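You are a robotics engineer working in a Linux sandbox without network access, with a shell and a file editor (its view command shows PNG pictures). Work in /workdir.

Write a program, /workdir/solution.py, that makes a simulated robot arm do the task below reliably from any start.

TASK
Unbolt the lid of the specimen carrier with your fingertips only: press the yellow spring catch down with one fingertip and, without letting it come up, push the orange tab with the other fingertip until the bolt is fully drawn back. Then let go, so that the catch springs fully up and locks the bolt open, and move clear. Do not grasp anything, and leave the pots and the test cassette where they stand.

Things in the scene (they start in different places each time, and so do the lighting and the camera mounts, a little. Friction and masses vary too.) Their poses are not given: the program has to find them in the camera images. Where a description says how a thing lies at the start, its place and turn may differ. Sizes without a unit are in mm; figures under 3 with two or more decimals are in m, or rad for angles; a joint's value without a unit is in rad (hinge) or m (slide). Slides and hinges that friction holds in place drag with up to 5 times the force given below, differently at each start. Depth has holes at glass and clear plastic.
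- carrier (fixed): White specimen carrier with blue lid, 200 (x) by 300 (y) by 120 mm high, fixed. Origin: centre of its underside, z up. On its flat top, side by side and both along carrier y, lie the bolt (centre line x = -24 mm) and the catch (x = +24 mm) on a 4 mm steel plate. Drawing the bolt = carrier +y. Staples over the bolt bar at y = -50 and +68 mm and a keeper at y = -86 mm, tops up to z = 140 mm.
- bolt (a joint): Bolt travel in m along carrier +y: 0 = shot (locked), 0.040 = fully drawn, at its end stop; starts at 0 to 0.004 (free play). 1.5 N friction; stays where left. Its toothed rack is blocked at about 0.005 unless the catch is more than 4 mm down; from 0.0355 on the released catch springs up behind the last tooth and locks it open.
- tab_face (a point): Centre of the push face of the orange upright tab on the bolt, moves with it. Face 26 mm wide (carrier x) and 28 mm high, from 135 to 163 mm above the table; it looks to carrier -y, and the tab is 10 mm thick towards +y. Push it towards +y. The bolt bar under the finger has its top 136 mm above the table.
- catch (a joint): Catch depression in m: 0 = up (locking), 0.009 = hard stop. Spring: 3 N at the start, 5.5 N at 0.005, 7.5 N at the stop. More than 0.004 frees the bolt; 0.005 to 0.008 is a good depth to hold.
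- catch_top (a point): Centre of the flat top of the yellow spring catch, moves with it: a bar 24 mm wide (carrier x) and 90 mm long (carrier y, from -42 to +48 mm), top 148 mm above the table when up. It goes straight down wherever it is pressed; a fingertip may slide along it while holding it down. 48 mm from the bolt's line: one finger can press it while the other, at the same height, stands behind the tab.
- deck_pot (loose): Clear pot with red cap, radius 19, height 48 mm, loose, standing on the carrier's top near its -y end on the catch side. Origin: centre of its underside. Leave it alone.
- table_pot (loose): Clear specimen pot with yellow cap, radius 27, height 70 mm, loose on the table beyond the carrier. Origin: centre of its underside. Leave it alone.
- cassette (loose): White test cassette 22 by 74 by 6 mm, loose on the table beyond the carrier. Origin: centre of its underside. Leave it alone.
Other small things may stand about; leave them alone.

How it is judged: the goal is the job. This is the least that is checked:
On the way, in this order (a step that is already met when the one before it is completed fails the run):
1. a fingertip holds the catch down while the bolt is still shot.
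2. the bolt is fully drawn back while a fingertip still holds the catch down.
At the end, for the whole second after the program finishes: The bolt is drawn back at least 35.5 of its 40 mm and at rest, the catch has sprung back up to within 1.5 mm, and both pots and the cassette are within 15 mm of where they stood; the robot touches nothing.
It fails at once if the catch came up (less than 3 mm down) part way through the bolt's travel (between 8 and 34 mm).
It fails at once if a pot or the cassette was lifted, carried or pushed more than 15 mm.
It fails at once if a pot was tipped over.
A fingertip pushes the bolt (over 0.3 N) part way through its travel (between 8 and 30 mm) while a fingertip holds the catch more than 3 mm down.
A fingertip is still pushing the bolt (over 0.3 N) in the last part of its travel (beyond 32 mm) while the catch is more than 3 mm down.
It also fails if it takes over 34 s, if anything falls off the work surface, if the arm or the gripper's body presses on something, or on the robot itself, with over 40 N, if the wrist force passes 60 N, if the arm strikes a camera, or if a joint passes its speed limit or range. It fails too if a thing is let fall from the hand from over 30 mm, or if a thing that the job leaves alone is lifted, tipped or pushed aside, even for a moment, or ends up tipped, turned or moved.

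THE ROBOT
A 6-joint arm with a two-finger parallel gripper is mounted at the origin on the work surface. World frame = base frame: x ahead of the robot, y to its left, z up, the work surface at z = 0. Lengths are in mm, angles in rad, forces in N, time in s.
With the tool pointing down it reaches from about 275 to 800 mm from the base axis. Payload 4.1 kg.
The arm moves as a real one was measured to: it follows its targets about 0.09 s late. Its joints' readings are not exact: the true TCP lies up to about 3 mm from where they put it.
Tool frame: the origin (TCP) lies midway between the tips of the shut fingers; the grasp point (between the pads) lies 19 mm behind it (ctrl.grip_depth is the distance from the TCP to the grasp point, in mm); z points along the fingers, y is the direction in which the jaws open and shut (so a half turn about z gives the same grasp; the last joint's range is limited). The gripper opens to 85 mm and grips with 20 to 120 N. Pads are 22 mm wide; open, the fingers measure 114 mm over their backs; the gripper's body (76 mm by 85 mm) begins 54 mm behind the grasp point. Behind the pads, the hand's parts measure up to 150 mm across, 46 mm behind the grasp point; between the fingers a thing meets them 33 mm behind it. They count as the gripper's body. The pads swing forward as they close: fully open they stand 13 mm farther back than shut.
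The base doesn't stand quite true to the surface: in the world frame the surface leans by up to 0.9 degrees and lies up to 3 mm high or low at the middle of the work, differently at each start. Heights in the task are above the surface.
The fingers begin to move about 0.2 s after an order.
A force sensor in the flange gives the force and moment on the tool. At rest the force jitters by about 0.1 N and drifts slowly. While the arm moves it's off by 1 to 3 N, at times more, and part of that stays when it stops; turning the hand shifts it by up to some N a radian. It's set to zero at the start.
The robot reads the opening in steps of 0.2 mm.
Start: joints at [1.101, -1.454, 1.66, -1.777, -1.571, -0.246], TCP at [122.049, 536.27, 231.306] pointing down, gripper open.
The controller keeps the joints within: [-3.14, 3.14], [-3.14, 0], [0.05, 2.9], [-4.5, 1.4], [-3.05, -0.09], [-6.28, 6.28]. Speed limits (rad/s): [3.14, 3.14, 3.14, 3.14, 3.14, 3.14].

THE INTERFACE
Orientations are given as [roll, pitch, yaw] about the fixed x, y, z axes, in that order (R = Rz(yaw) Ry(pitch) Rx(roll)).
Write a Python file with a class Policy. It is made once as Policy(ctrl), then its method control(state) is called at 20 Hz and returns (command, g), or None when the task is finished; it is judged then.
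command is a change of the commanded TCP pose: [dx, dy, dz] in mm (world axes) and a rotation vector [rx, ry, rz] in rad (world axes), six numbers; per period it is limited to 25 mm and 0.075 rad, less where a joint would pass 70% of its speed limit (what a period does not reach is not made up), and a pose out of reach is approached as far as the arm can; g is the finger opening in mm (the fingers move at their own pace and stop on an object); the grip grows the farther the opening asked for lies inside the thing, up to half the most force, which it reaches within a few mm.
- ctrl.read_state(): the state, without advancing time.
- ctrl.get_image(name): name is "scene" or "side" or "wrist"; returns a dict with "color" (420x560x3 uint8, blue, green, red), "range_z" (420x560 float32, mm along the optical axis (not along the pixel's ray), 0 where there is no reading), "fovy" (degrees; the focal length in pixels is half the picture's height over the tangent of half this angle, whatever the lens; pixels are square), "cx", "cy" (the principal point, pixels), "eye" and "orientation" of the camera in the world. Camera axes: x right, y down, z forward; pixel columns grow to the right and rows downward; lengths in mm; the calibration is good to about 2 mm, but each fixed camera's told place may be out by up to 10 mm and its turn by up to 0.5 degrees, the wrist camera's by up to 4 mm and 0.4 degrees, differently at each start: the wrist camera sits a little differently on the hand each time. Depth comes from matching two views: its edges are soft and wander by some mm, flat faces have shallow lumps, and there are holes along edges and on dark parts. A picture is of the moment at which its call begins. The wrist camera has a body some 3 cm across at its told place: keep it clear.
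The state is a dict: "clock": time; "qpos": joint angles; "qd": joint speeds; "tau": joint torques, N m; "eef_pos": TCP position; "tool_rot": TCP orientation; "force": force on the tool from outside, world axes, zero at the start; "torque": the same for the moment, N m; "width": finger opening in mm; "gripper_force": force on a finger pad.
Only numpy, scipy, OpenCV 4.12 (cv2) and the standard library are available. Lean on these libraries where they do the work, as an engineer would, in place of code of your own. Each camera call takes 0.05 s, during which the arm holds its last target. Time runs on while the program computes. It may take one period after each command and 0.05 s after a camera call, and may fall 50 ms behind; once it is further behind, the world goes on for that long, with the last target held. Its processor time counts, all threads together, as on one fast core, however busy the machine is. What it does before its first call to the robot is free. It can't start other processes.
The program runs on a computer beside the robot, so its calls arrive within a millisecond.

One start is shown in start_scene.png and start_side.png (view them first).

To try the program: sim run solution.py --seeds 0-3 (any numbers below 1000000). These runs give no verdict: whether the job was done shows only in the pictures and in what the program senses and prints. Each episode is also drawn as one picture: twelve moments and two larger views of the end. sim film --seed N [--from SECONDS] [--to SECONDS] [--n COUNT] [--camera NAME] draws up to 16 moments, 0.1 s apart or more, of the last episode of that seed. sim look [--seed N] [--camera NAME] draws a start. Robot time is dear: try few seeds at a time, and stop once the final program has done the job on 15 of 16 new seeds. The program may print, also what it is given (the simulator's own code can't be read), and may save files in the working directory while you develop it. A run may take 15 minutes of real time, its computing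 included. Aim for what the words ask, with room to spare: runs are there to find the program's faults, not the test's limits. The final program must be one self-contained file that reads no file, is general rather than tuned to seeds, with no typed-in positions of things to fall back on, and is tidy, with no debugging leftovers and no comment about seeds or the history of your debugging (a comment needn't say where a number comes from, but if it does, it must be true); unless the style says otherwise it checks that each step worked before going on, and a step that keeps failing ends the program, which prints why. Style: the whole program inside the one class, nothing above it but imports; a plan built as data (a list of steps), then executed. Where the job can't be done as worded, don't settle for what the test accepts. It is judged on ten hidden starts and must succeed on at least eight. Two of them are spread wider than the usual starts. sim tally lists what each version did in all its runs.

View /workdir/start_scene.png

View /workdir/start_side.png

```bash
cd /workdir; ls -la; sim --help; sim run --help; sim look --help; sim film --help
```

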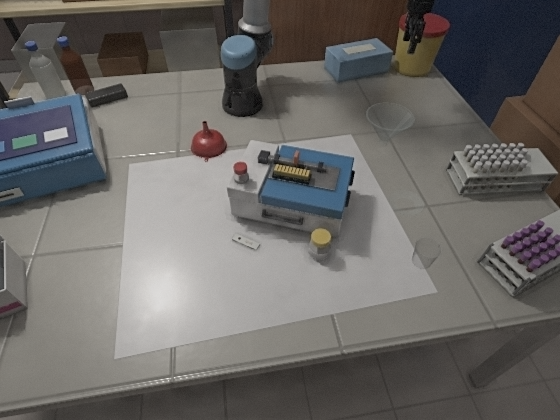

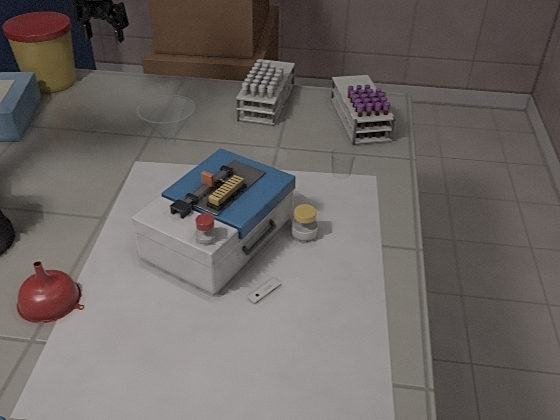

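```text
total 620
drwxr-xr-x  3 agent agent   4096 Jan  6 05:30 .
drwxr-xr-x 23 root  root    4096 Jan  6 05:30 ..
drwxr-xr-x  2 agent agent   4096 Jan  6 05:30 pics
-rw-r--r--  1 agent agent 307980 Jan  1  1970 start_scene.png
-rw-r--r--  1 agent agent 308777 Jan  1  1970 start_side.png
usage: sim [-h] {run,look,film,tally} ...

positional arguments:
  {run,look,film,tally}

options:
  -h, --help            show this help message and exit
usage: sim run [-h] [--seeds SEEDS] [--film] program

positional arguments:
  program

options:
  -h, --help     show this help message and exit
  --seeds SEEDS
  --film
usage: sim look [-h] [--seed SEED] [--camera CAMERA]

options:
  -h, --help       show this help message and exit
  --seed SEED
  --camera CAMERA
usage: sim film [-h] [--seed SEED] [--from START] [--to STOP] [--n N]
                [--camera CAMERA]

options:
  -h, --help       show this help message and exit
  --seed SEED
  --from START
  --to STOP
  --n N
  --camera CAMERA
```

```bash
cd /workdir; for s in 1 2 3 4 5 6; do sim look --seed $s --camera scene; done; sim look --seed 1 --camera wrist; ls pics; python3 -c "import cv2,scipy,sys;print(cv2.__version__,scipy.__version__,sys.version)"; python3 -c "import matplotlib; print(matplotlib.__version__)"
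```

```text
picture: /workdir/pics/look_1.png
picture: /workdir/pics/look_2.png
picture: /workdir/pics/look_3.png
picture: /workdir/pics/look_4.png
picture: /workdir/pics/look_5.png
picture: /workdir/pics/look_6.png
picture: /workdir/pics/look_7.png
look_1.png
look_2.png
look_3.png
look_4.png
look_5.png
look_6.png
look_7.png
4.12.0 1.16.1 3.13.15 (main, Aug  5 2026, 12:25:43) [GCC 15.3.0]
Traceback (most recent call last):
  File "<string>", line 1, in <module>
    import matplotlib; print(matplotlib.__version__)
    ^^^^^^^^^^^^^^^^^
ModuleNotFoundError: No module named 'matplotlib'
```

```bash
cd /workdir; python3 -c "
import cv2,numpy as np
im=[cv2.imread(f'pics/look_{i}.png') for i in range(1,7)]
print([i.shape for i in im])
cv2.imwrite('m.png',np.vstack([np.hstack(im[:3]),np.hstack(im[3:])]))"
```

View /workdir/m.png

View /workdir/pics/look_7.png

```text
[(420, 560, 3), (420, 560, 3), (420, 560, 3), (420, 560, 3), (420, 560, 3), (420, 560, 3)]
```

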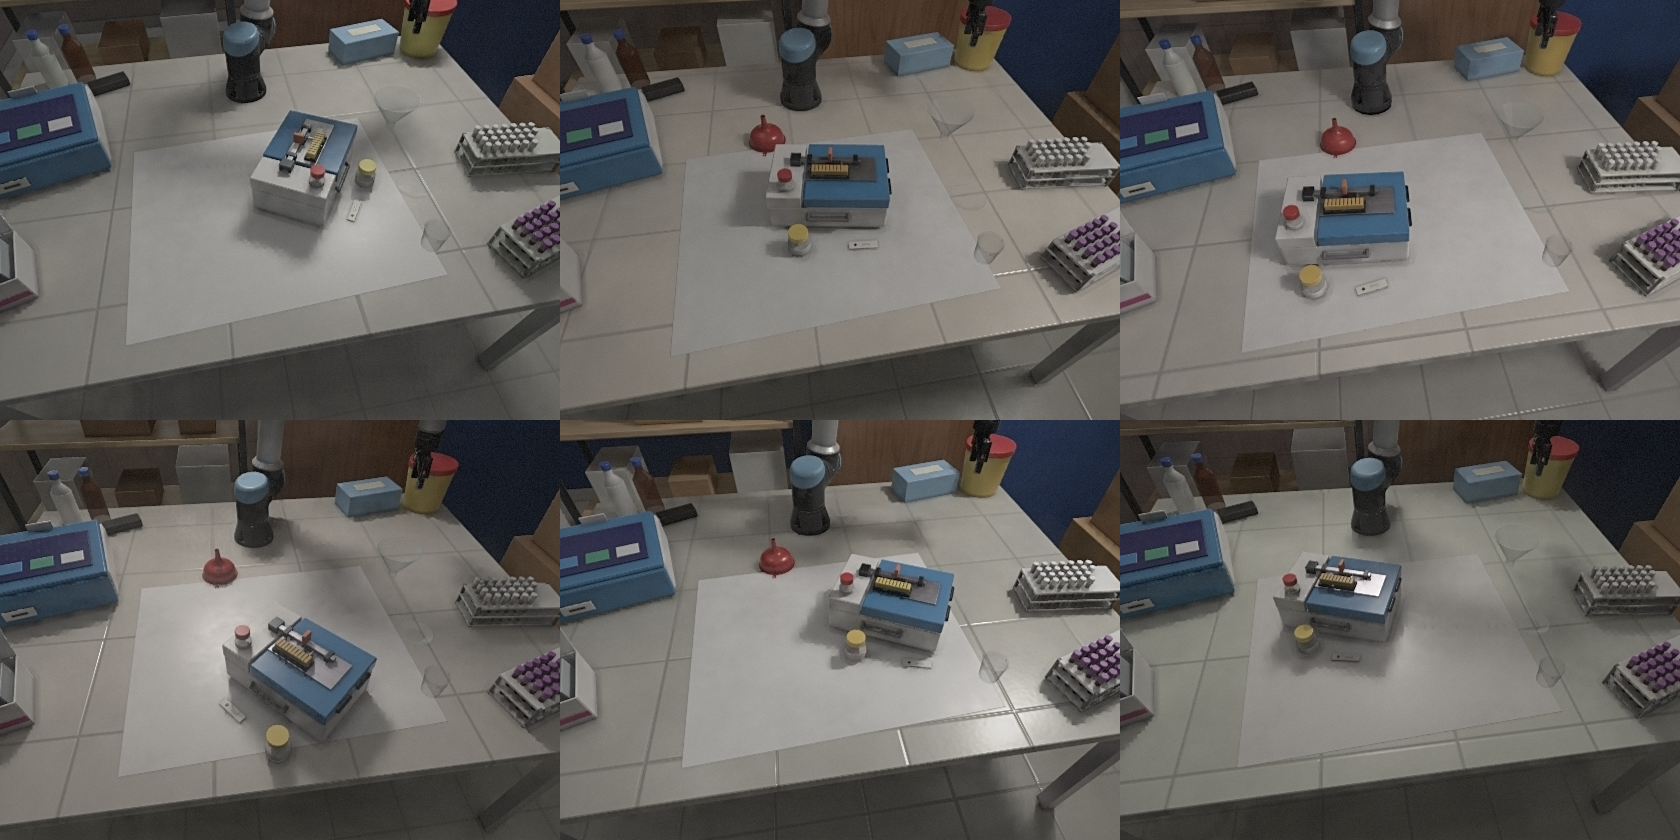

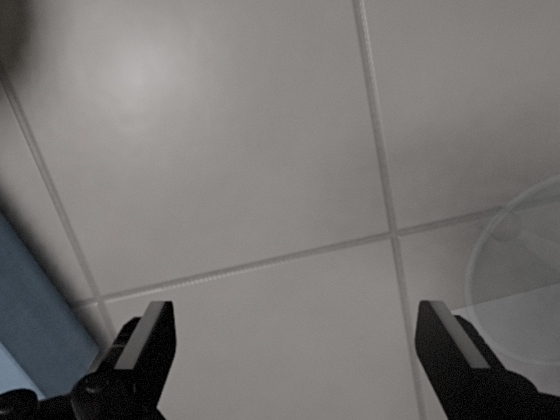

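```bash
cd /workdir; mkdir -p dev data; cat > dev/dump.py <<'E'
import pickle, glob, numpy as np
class Policy:
    def __init__(s, ctrl): s.c=ctrl
    def control(s, st):
        d={n:s.c.get_image(n) for n in ("scene","side","wrist")}; d['st']=st
        k=len(glob.glob('/workdir/data/start_*'))
        pickle.dump(d,open(f'/workdir/data/start_{k}.pkl','wb'))
        print(st, s.c.grip_depth)
        for n in ("scene","side","wrist"): print(n,{k:v for k,v in d[n].items() if k not in('color','range_z')})
        return None
E
sim run dev/dump.py --seeds 1-4; ls data
```

```text
seed 1: ran (1.45 s)
  peaks (forces smoothed over 0.04 s; joint_speed as a share of its limit): {'wrist_N': 0.02, 'joint_speed': 0.0}
  printed:
    {'clock': 0.0, 'qpos': array([ 1.100904, -1.453488,  1.660008, -1.777308, -1.5708  , -0.246096]), 'qd': array([-0.00074167,  0.0001231 , -0.00150123,  0.00054625,  0.0013954 ,
            0.0015588 ]), 'tau': array([-4.07366964e-01, -2.76788688e+01, -2.26982201e+01, -2.52712555e+00,
           -1.59767827e-02,  4.88855625e-03]), 'eef_pos': array([122.04692448, 536.27059214, 231.29665703]), 'tool_rot': array([3.14159112e+00, 8.97078027e-06, 1.34700000e+00]), 'force': array([0., 0., 0.]), 'torque': array([0.01274822, 0.00849832, 0.00480367]), 'gripper_force': 0.0, 'width': 85.34} 18.700000000000003
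    scene {'fovy': 59.34766973886554, 'cx': 281.6433184301667, 'cy': 209.74127106830738, 'eye': array([1224.57054577,  -66.00635818,  765.71771687]), 'orientation': array([-2.4467876 ,  0.0132676 ,  1.40047173])}
    side {'fovy': 39.315888460512824, 'cx': 280.9865968460662, 'cy': 212.44237297200291, 'eye': array([ 764.30421335, -851.62772792,  851.99820878]), 'orientation': array([-2.26037003,  0.02040083,  0.12542938])}
    wrist {'fovy': 52.838325333646836, 'cx': 277.6140752042393, 'cy': 211.3273484354226, 'eye': array([132.72804265, 620.48237178, 374.78392811]), 'orientation': array([ 2.80856879e+00,  1.20518237e-04, -2.24533014e-01])}
seed 2: ran (1.45 s)
  peaks (forces smoothed over 0.04 s; joint_speed as a share of its limit): {'wrist_N': 0.02, 'joint_speed': 0.0}
  printed:
    {'clock': 0.0, 'qpos': array([ 1.100928, -1.453488,  1.66002 , -1.777296, -1.570812, -0.246072]), 'qd': array([-0.00043647, -0.00076974,  0.00100541,  0.00020895,  0.00045631,
           -0.00112819]), 'tau': array([ 9.87166731e-02, -2.83383904e+01, -2.26019385e+01, -2.50070280e+00,
           -7.68802285e-03, -3.81988544e-03]), 'eef_pos': array([122.03357155, 536.26532505, 231.28965316]), 'tool_rot': array([3.14158533e+00, 3.51709395e-05, 1.34700000e+00]), 'force': array([0., 0., 0.]), 'torque': array([-0.0001957 ,  0.00185204,  0.00139661]), 'gripper_force': 0.0, 'width': 85.34} 18.700000000000003
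    scene {'fovy': 59.34766973886554, 'cx': 281.6433184301667, 'cy': 209.74127106830738, 'eye': array([1198.34405688,  -67.07389523,  766.65882942]), 'orientation': array([-2.42947264, -0.02678214,  1.40189876])}
    side {'fovy': 39.315888460512824, 'cx': 280.9865968460662, 'cy': 212.44237297200291, 'eye': array([ 737.5584489 , -847.87061682,  852.10428602]), 'orientation': array([-2.24716707, -0.02736115,  0.11479576])}
    wrist {'fovy': 52.838325333646836, 'cx': 277.6140752042393, 'cy': 211.3273484354226, 'eye': array([132.73228764, 620.48552387, 374.78067098]), 'orientation': array([ 2.80856866e+00,  1.20686968e-04, -2.24533088e-01])}
seed 3: ran (1.45 s)
  peaks (forces smoothed over 0.04 s; joint_speed as a share of its limit): {'wrist_N': 0.02, 'joint_speed': 0.0}
  printed:
    {'clock': 0.0, 'qpos': array([ 1.100904, -1.453488,  1.659996, -1.777296, -1.570776, -0.246096]), 'qd': array([-1.11291116e-03,  7.76250047e-04,  1.51616616e-05,  9.09602593e-04,
           -2.26990936e-04, -7.95127015e-04]), 'tau': array([ 4.78781182e-01, -2.83492829e+01, -2.26008149e+01, -2.49425932e+00,
            1.70852368e-02, -6.96160588e-04]), 'eef_pos': array([122.04151078, 536.27442318, 231.30126113]), 'tool_rot': array([-3.14157091e+00,  3.12391349e-06,  1.34700000e+00]), 'force': array([0., 0., 0.]), 'torque': array([-0.01003597,  0.00157191,  0.00765067]), 'gripper_force': 0.0, 'width': 85.34} 18.700000000000003
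    scene {'fovy': 59.34766973886554, 'cx': 281.6433184301667, 'cy': 209.74127106830738, 'eye': array([1207.21032686,  -61.72705299,  773.3977775 ]), 'orientation': array([-2.43286858e+00, -2.03875189e-03,  1.42898235e+00])}
    side {'fovy': 39.315888460512824, 'cx': 280.9865968460662, 'cy': 212.44237297200291, 'eye': array([ 741.81786579, -838.66939635,  846.47849203]), 'orientation': array([-2.27003896, -0.02572625,  0.13050889])}
    wrist {'fovy': 52.838325333646836, 'cx': 277.6140752042393, 'cy': 211.3273484354226, 'eye': array([132.72665358, 620.48355425, 374.78464625]), 'orientation': array([ 2.80856858e+00,  1.20658389e-04, -2.24533083e-01])}
seed 4: ran (1.45 s)
  peaks (forces smoothed over 0.04 s; joint_speed as a share of its limit): {'wrist_N': 0.02, 'joint_speed': 0.0}
  printed:
    {'clock': 0.0, 'qpos': array([ 1.100904, -1.453488,  1.660008, -1.777284, -1.570788, -0.246096]), 'qd': array([-0.00027144,  0.00030643, -0.00038367, -0.00062852, -0.00124928,
            0.00037053]), 'tau': array([-2.95924585e-01, -2.76885743e+01, -2.27030430e+01, -2.52624464e+00,
           -1.93156445e-02, -2.83238899e-03]), 'eef_pos': array([122.04102821, 536.26622718, 231.29425717]), 'tool_rot': array([-3.14157670e+00,  2.93242485e-05,  1.34700000e+00]), 'force': array([0., 0., 0.]), 'torque': array([ 0.0017803 , -0.00332976,  0.01558163]), 'gripper_force': 0.0, 'width': 85.34} 18.700000000000003
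    scene {'fovy': 59.34766973886554, 'cx': 281.6433184301667, 'cy': 209.74127106830738, 'eye': array([1248.49422034,  -66.93908374,  763.48788174]), 'orientation': array([-2.35329199, -0.00828409,  1.43758066])}
    side {'fovy': 39.315888460512824, 'cx': 280.9865968460662, 'cy': 212.44237297200291, 'eye': array([ 737.59233488, -839.96397708,  855.5377799 ]), 'orientation': array([-2.28537494,  0.02605105,  0.06316446])}
    wrist {'fovy': 52.838325333646836, 'cx': 277.6140752042393, 'cy': 211.3273484354226, 'eye': array([132.72820338, 620.48106851, 374.7838127 ]), 'orientation': array([ 2.80856867e+00,  1.20695947e-04, -2.24532792e-01])}
4 run
start_0.pkl
start_1.pkl
start_2.pkl
start_3.pkl
```

```bash
cd /workdir; cat > dev/u.py <<'E'
import pickle,numpy as np,cv2
from scipy.spatial.transform import Rotation as Ro
def cloud(im):
    z=im['range_z'];h,w=z.shape;f=h/2/np.tan(np.radians(im['fovy'])/2)
    u,v=np.meshgrid(np.arange(w),np.arange(h))
    p=np.dstack([(u-im['cx'])/f*z,(v-im['cy'])/f*z,z])
    return p@Ro.from_euler('xyz',im['orientation']).as_matrix().T+im['eye']
E
cat > dev/v.py <<'E'
from u import *
rows=[]
for k in range(4):
    d=pickle.load(open(f'../data/start_{k}.pkl','rb'));r=[]
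    for n in('scene','side'):
        im=d[n];P=cloud(im);hsv=cv2.cvtColor(im['color'],cv2.COLOR_BGR2HSV)
        m=(im['range_z']>0)&(abs(P[...,2]-125)<25)&(P[...,0]>250)&(P[...,0]<850)&(abs(P[...,1])<350)&(hsv[...,0]>95)&(hsv[...,0]<115)&(hsv[...,1]>110)
        v,u=np.nonzero(m);cu,cv=int(np.median(u)),int(np.median(v));print(k,n,np.median(P[m],0),m.sum(),np.median(hsv[m],0))
        sl=np.s_[max(cv-70,0):max(cv-70,0)+140,cu-80:cu+80]
        z=cv2.applyColorMap(np.clip((P[...,2]-90)*255/80,0,255).astype('u1'),cv2.COLORMAP_JET);z[im['range_z']==0]=0
        r+=[cv2.resize(a[sl],None,fx=3,fy=3,interpolation=0) for a in(im['color'],z)]
    rows.append(np.hstack(r))
cv2.imwrite('../m.png',np.vstack(rows))
E
cd dev; python3 v.py
```

View /workdir/m.png

```text
0 scene [514.17247697  29.66580448 116.00764732] 29 [104. 125.  45.]
0 side [469.54095584 169.69581454 116.79947251] 858 [105. 116.  89.]
1 scene [574.66109753  87.5523853  118.17035587] 1944 [103. 122. 107.]
1 side [452.5232381    9.87855268 112.2631441 ] 163 [105. 113.  98.]
2 scene [669.21751643 -58.27893642 112.52375158] 2440 [104. 118. 121.]
2 side [550.08266753 -68.49235289 109.26655355] 2405 [105. 114. 107.]
3 scene [835.1891154  113.03420827 123.50987634] 1 [104. 113.  63.]
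3 side [750.78771343  36.86498694 122.39400816] 2299 [105. 116. 116.]
```

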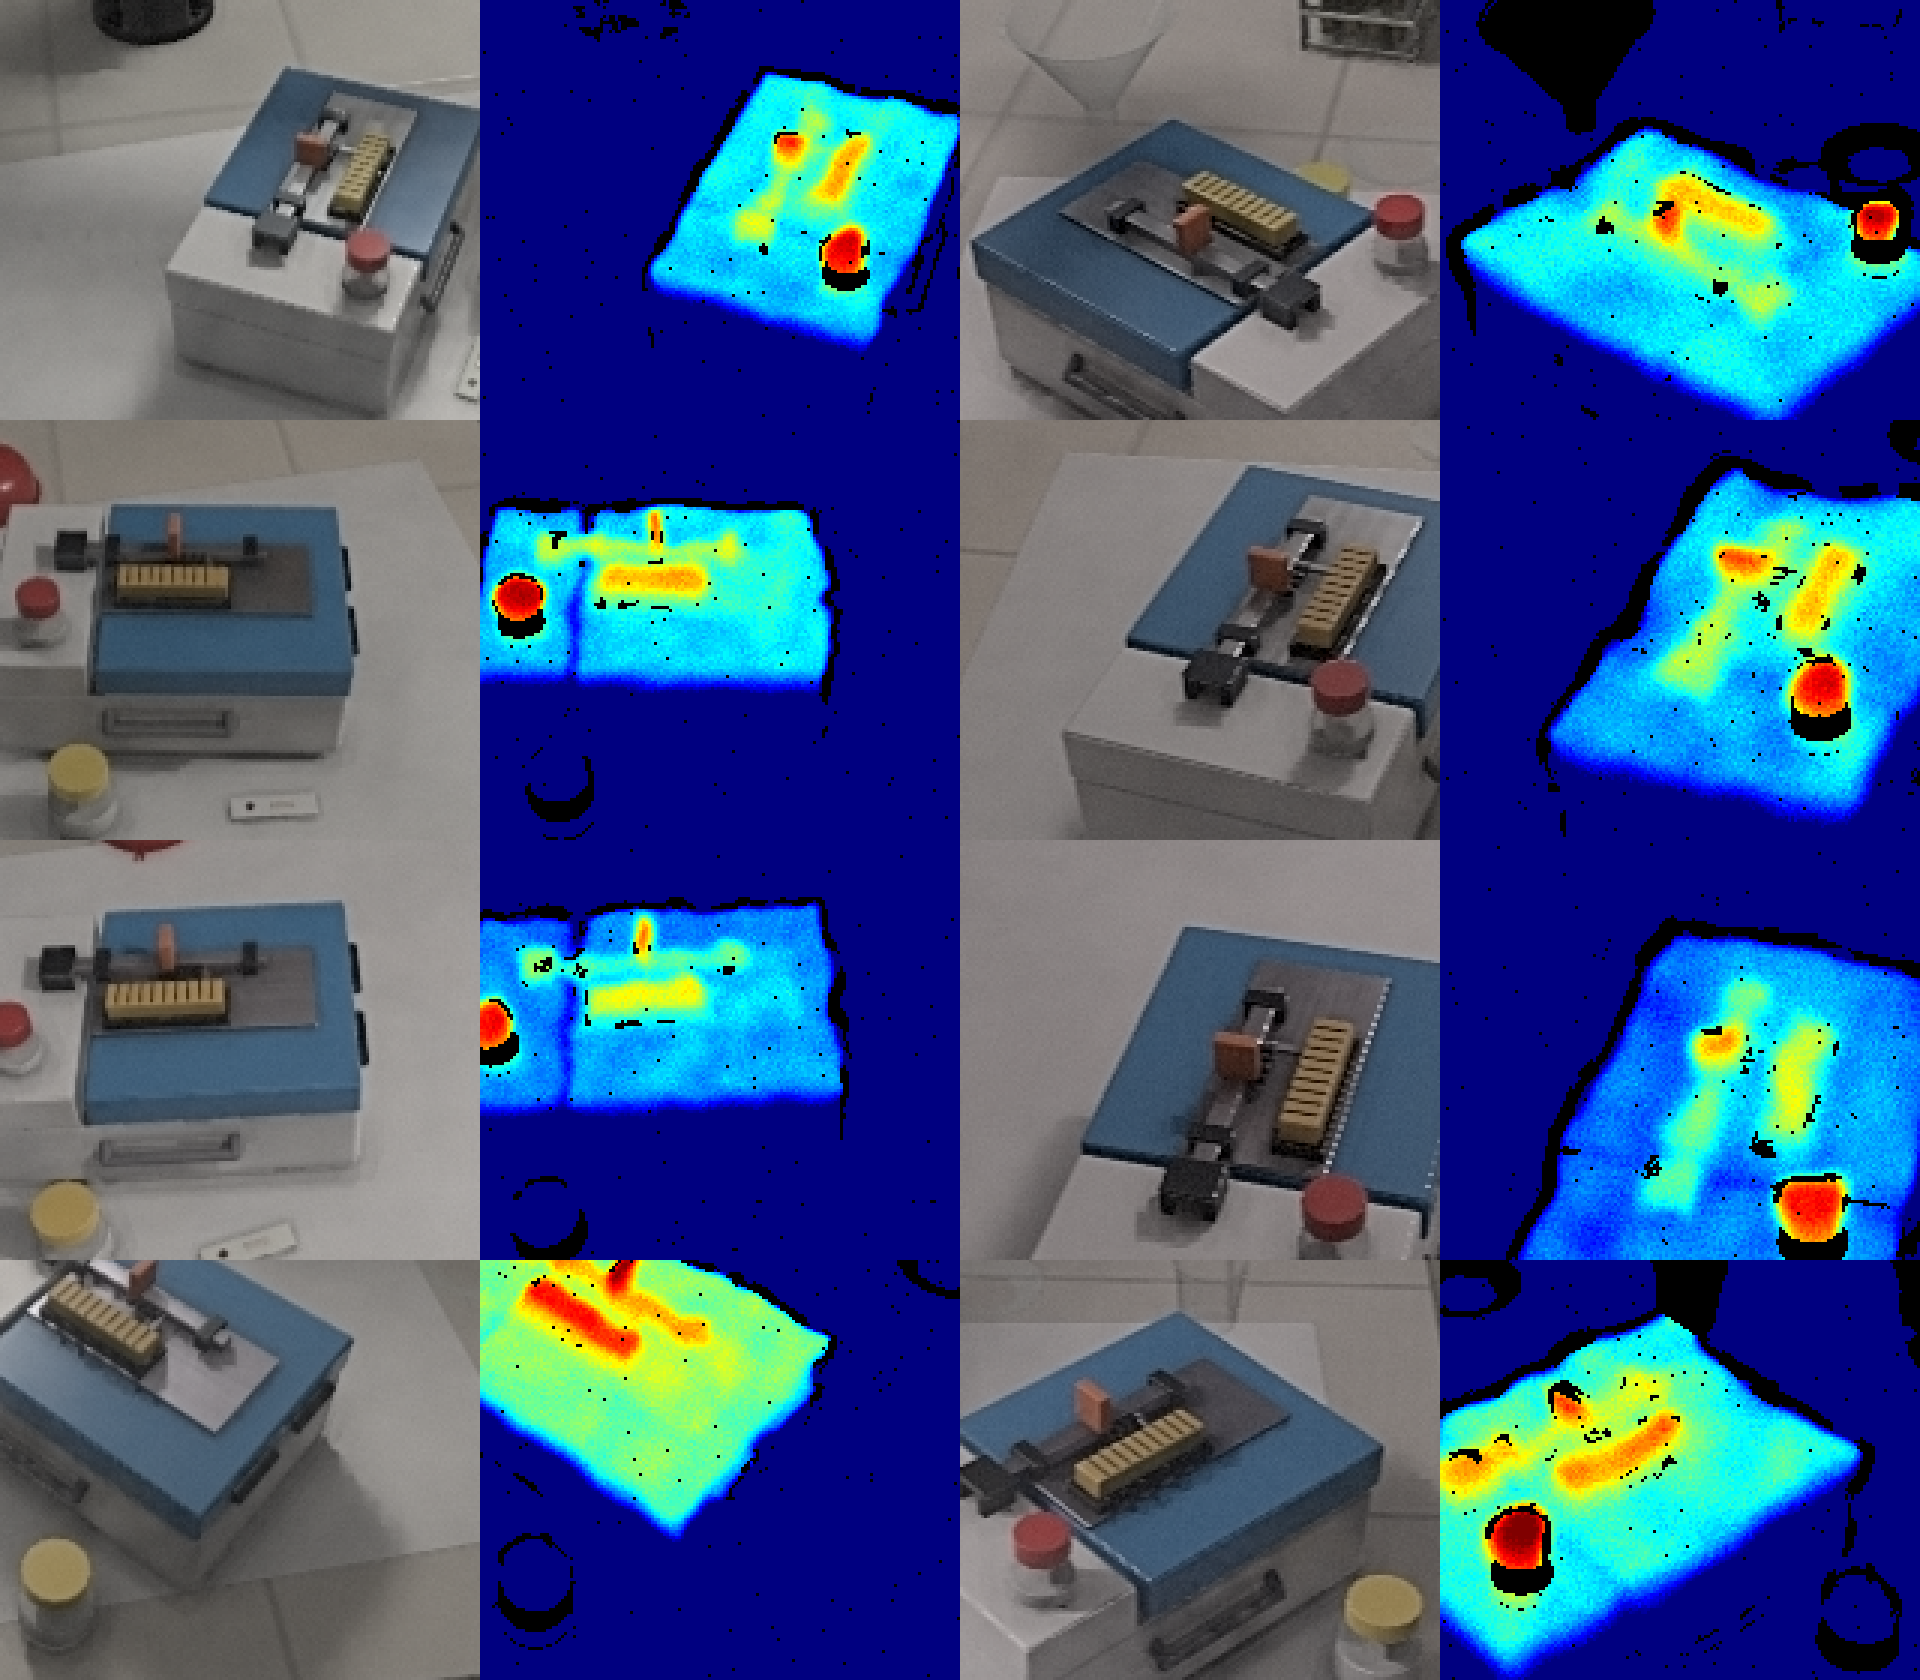

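```bash
cd /workdir/dev; cat > v2.py <<'E'
from u import *
for k in range(4):
    d=pickle.load(open(f'../data/start_{k}.pkl','rb'))
    for n in('scene','side'):
        im=d[n];P=cloud(im);hsv=cv2.cvtColor(im['color'],cv2.COLOR_BGR2HSV)
        base=(im['range_z']>0)&(abs(P[...,2]-150)<35)&(hsv[...,1]>70)&(hsv[...,2]>45)&(np.hypot(P[...,0],P[...,1])<900)
        for nm,lo,hi in(('Y',17,35),('O',5,16),('R',0,4)):
            m=(base&(hsv[...,0]>=lo)&(hsv[...,0]<=hi)).astype('u1')
            N,l=cv2.connectedComponents(cv2.dilate(m,np.ones((3,3))))
            for i in range(1,N):
                q=(l==i)&(m>0)
                if q.sum()>25: print(k,n,nm,q.sum(),np.median(P[q],0).round(),np.percentile(hsv[q],[10,50,90],axis=0).T.round().tolist(),np.round(cv2.minAreaRect(P[q][:,:2].astype('f4'))[1]))
E
python3 v2.py
```

```text
0 scene Y 281 [-77. 729. 141.] [[21.0, 25.0, 26.0], [103.0, 108.0, 120.0], [81.0, 93.0, 101.0]] [ 36. 170.]
0 scene Y 36 [-124.  650.  127.] [[28.0, 29.0, 29.0], [75.0, 86.0, 97.0], [88.0, 91.0, 93.0]] [ 24. 132.]
0 scene Y 169 [518. 134. 143.] [[22.0, 22.0, 24.0], [73.0, 79.0, 101.0], [74.0, 117.0, 158.0]] [ 24. 107.]
0 scene O 53 [-72. 738. 177.] [[6.0, 10.0, 14.0], [116.0, 133.0, 177.0], [60.0, 74.0, 81.0]] [ 35. 146.]
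0 scene O 64 [485.  98. 145.] [[6.0, 8.0, 9.0], [80.0, 106.0, 136.0], [59.0, 70.0, 91.0]] [16. 26.]
0 scene R 28 [-78. 754. 182.] [[1.0, 3.0, 4.0], [129.0, 158.0, 184.0], [60.0, 70.0, 86.0]] [ 27. 128.]
0 scene R 126 [627. 111. 159.] [[1.0, 1.0, 2.0], [82.0, 100.0, 118.0], [66.0, 140.0, 159.0]] [28. 48.]
0 side Y 996 [-123.  664.  144.] [[22.0, 25.0, 27.0], [90.0, 104.0, 114.0], [76.0, 91.0, 97.0]] [165. 115.]
0 side Y 335 [505. 127. 141.] [[19.0, 20.0, 21.0], [78.0, 99.0, 146.0], [56.0, 93.0, 155.0]] [40. 90.]
0 side O 156 [-118.  663.  175.] [[5.0, 10.0, 15.0], [102.0, 134.0, 185.0], [56.0, 72.0, 87.0]] [171. 120.]
0 side O 158 [477.  97. 143.] [[6.0, 7.0, 11.0], [88.0, 123.0, 153.0], [55.0, 76.0, 136.0]] [50. 21.]
0 side R 118 [-110.  674.  182.] [[1.0, 2.0, 4.0], [126.0, 149.0, 201.0], [57.0, 72.0, 82.0]] [185. 119.]
0 side R 136 [618. 102. 158.] [[0.0, 0.0, 1.0], [111.0, 138.0, 152.0], [74.0, 124.0, 140.0]] [24. 66.]
1 scene Y 151 [-557. -638.  157.] [[17.0, 17.0, 18.0], [78.0, 85.0, 90.0], [74.0, 79.0, 92.0]] [ 96. 199.]
1 scene Y 85 [-148.  663.  134.] [[19.0, 22.0, 23.0], [87.0, 103.0, 110.0], [82.0, 87.0, 91.0]] [ 42. 182.]
1 scene Y 280 [-89. 736. 144.] [[21.0, 22.0, 22.0], [112.0, 122.0, 133.0], [106.0, 113.0, 117.0]] [ 39. 196.]
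1 scene Y 402 [535.  33. 142.] [[18.0, 19.0, 20.0], [81.0, 105.0, 126.0], [58.0, 94.0, 130.0]] [100.  48.]
1 scene O 41 [-581. -447.  145.] [[16.0, 16.0, 16.0], [76.0, 84.0, 91.0], [64.0, 67.0, 71.0]] [ 47. 131.]
1 scene O 568 [-535.  413.  126.] [[12.0, 13.0, 13.0], [107.0, 113.0, 120.0], [70.0, 74.0, 78.0]] [ 46. 533.]
1 scene O 32 [-87. 760. 180.] [[6.0, 12.0, 14.0], [123.0, 141.0, 176.0], [78.0, 92.0, 110.0]] [ 22. 147.]
1 scene O 29 [492.  40. 139.] [[6.0, 8.0, 10.0], [74.0, 102.0, 115.0], [53.0, 68.0, 116.0]] [25. 10.]
1 scene R 164 [562. -78. 163.] [[1.0, 1.0, 2.0], [94.0, 126.0, 141.0], [69.0, 98.0, 109.0]] [50. 31.]
1 side Y 790 [-124.  683.  139.] [[19.0, 21.0, 21.0], [109.0, 117.0, 133.0], [70.0, 85.0, 103.0]] [161. 105.]
1 side Y 91 [549.   1. 139.] [[17.0, 17.0, 17.0], [76.0, 90.0, 125.0], [55.0, 81.0, 132.0]] [82. 26.]
1 side O 158 [-117.  676.  167.] [[6.0, 12.0, 16.0], [108.0, 134.0, 166.0], [52.0, 70.0, 84.0]] [162.  85.]
1 side O 313 [547.  34. 142.] [[16.0, 16.0, 16.0], [76.0, 87.0, 140.0], [58.0, 100.0, 133.0]] [96. 32.]
1 side O 140 [501.  43. 144.] [[6.0, 8.0, 8.0], [89.0, 132.0, 149.0], [53.0, 68.0, 102.0]] [23. 24.]
1 side R 213 [-120.  675.  179.] [[0.0, 1.0, 3.0], [135.0, 148.0, 190.0], [50.0, 62.0, 83.0]] [191. 101.]
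1 side R 228 [568. -81. 157.] [[0.0, 0.0, 1.0], [100.0, 117.0, 137.0], [56.0, 106.0, 114.0]] [25. 75.]
2 scene Y 337 [-568. -443.  148.] [[17.0, 17.0, 17.0], [71.0, 74.0, 80.0], [80.0, 98.0, 107.0]] [555.  68.]
2 scene Y 26 [-139.  654.  127.] [[20.0, 21.0, 21.0], [86.0, 99.0, 106.0], [76.0, 80.0, 88.0]] [18. 99.]
2 scene Y 147 [-98. 737. 128.] [[19.0, 21.0, 21.0], [100.0, 121.0, 128.0], [118.0, 123.0, 127.0]] [ 46. 191.]
2 scene Y 478 [ 631. -113.  135.] [[17.0, 18.0, 19.0], [83.0, 104.0, 127.0], [73.0, 114.0, 151.0]] [100.  45.]
2 scene O 219 [-586. -552.  149.] [[16.0, 16.0, 16.0], [72.0, 77.0, 100.0], [66.0, 100.0, 109.0]] [254.  69.]
2 scene O 46 [-566. -289.  151.] [[16.0, 16.0, 16.0], [71.0, 74.0, 82.0], [69.0, 84.0, 88.0]] [189.  30.]
2 scene O 489 [-530.  343.  125.] [[12.0, 12.0, 13.0], [88.0, 100.0, 107.0], [73.0, 77.0, 81.0]] [ 36. 553.]
2 scene O 62 [-92. 746. 149.] [[5.0, 12.0, 16.0], [113.0, 130.0, 167.0], [87.0, 110.0, 124.0]] [ 23. 102.]
2 scene O 67 [ 585. -111.  132.] [[7.0, 8.0, 16.0], [73.0, 93.0, 113.0], [57.0, 93.0, 130.0]] [28. 63.]
2 scene R 32 [-206.  659.  168.] [[1.0, 2.0, 4.0], [132.0, 144.0, 164.0], [65.0, 93.0, 102.0]] [ 11. 200.]
2 scene R 82 [-90. 741. 165.] [[0.0, 1.0, 3.0], [129.0, 145.0, 156.0], [99.0, 107.0, 119.0]] [ 18. 102.]
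2 scene R 181 [ 656. -226.  155.] [[0.0, 0.0, 1.0], [94.0, 134.0, 147.0], [90.0, 115.0, 126.0]] [65. 30.]
2 side Y 355 [-126.  671.  125.] [[17.0, 19.0, 20.0], [112.0, 120.0, 133.0], [56.0, 77.0, 109.0]] [162.  64.]
2 side Y 66 [ 634. -117.  136.] [[17.0, 17.0, 17.0], [85.0, 93.0, 208.0], [60.0, 132.0, 139.0]] [63. 19.]
2 side O 188 [-124.  677.  141.] [[6.0, 12.0, 16.0], [113.0, 136.0, 167.0], [49.0, 68.0, 102.0]] [165.  72.]
2 side O 542 [ 632. -116.  132.] [[14.0, 16.0, 16.0], [76.0, 92.0, 142.0], [58.0, 114.0, 138.0]] [107.  32.]
2 side O 172 [ 586. -106.  139.] [[6.0, 7.0, 8.0], [82.0, 130.0, 159.0], [54.0, 63.0, 125.0]] [23. 27.]
2 side R 230 [-113.  680.  154.] [[0.0, 1.0, 3.0], [137.0, 153.0, 190.0], [50.0, 78.0, 91.0]] [173.  88.]
2 side R 299 [ 660. -231.  156.] [[0.0, 0.0, 1.0], [106.0, 131.0, 141.0], [56.0, 110.0, 118.0]] [39. 30.]
3 scene Y 410 [-93. 721. 146.] [[20.0, 21.0, 22.0], [99.0, 114.0, 126.0], [75.0, 83.0, 96.0]] [183. 185.]
3 scene Y 264 [717.  38. 156.] [[18.0, 18.0, 19.0], [72.0, 81.0, 97.0], [66.0, 113.0, 149.0]] [87. 40.]
3 scene O 1776 [-531.  451.  151.] [[11.0, 12.0, 13.0], [82.0, 90.0, 113.0], [51.0, 56.0, 61.0]] [ 65. 565.]
3 scene O 31 [684.  67. 163.] [[5.0, 6.0, 7.0], [74.0, 89.0, 100.0], [67.0, 73.0, 99.0]] [ 6. 23.]
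3 side Y 821 [-114.  666.  146.] [[20.0, 21.0, 22.0], [108.0, 113.0, 119.0], [82.0, 90.0, 103.0]] [197.  79.]
3 side Y 434 [708.  24. 146.] [[17.0, 18.0, 19.0], [77.0, 92.0, 126.0], [58.0, 120.0, 148.0]] [104.  44.]
3 side O 108 [-107.  673.  180.] [[6.0, 11.0, 15.0], [109.0, 124.0, 156.0], [61.0, 77.0, 92.0]] [209.  67.]
3 side O 87 [681.  61. 146.] [[5.0, 7.0, 7.0], [83.0, 107.0, 133.0], [70.0, 121.0, 133.0]] [18. 47.]
3 side R 198 [655. -83. 167.] [[0.0, 0.0, 0.0], [92.0, 126.0, 137.0], [91.0, 135.0, 141.0]] [27. 45.]
```

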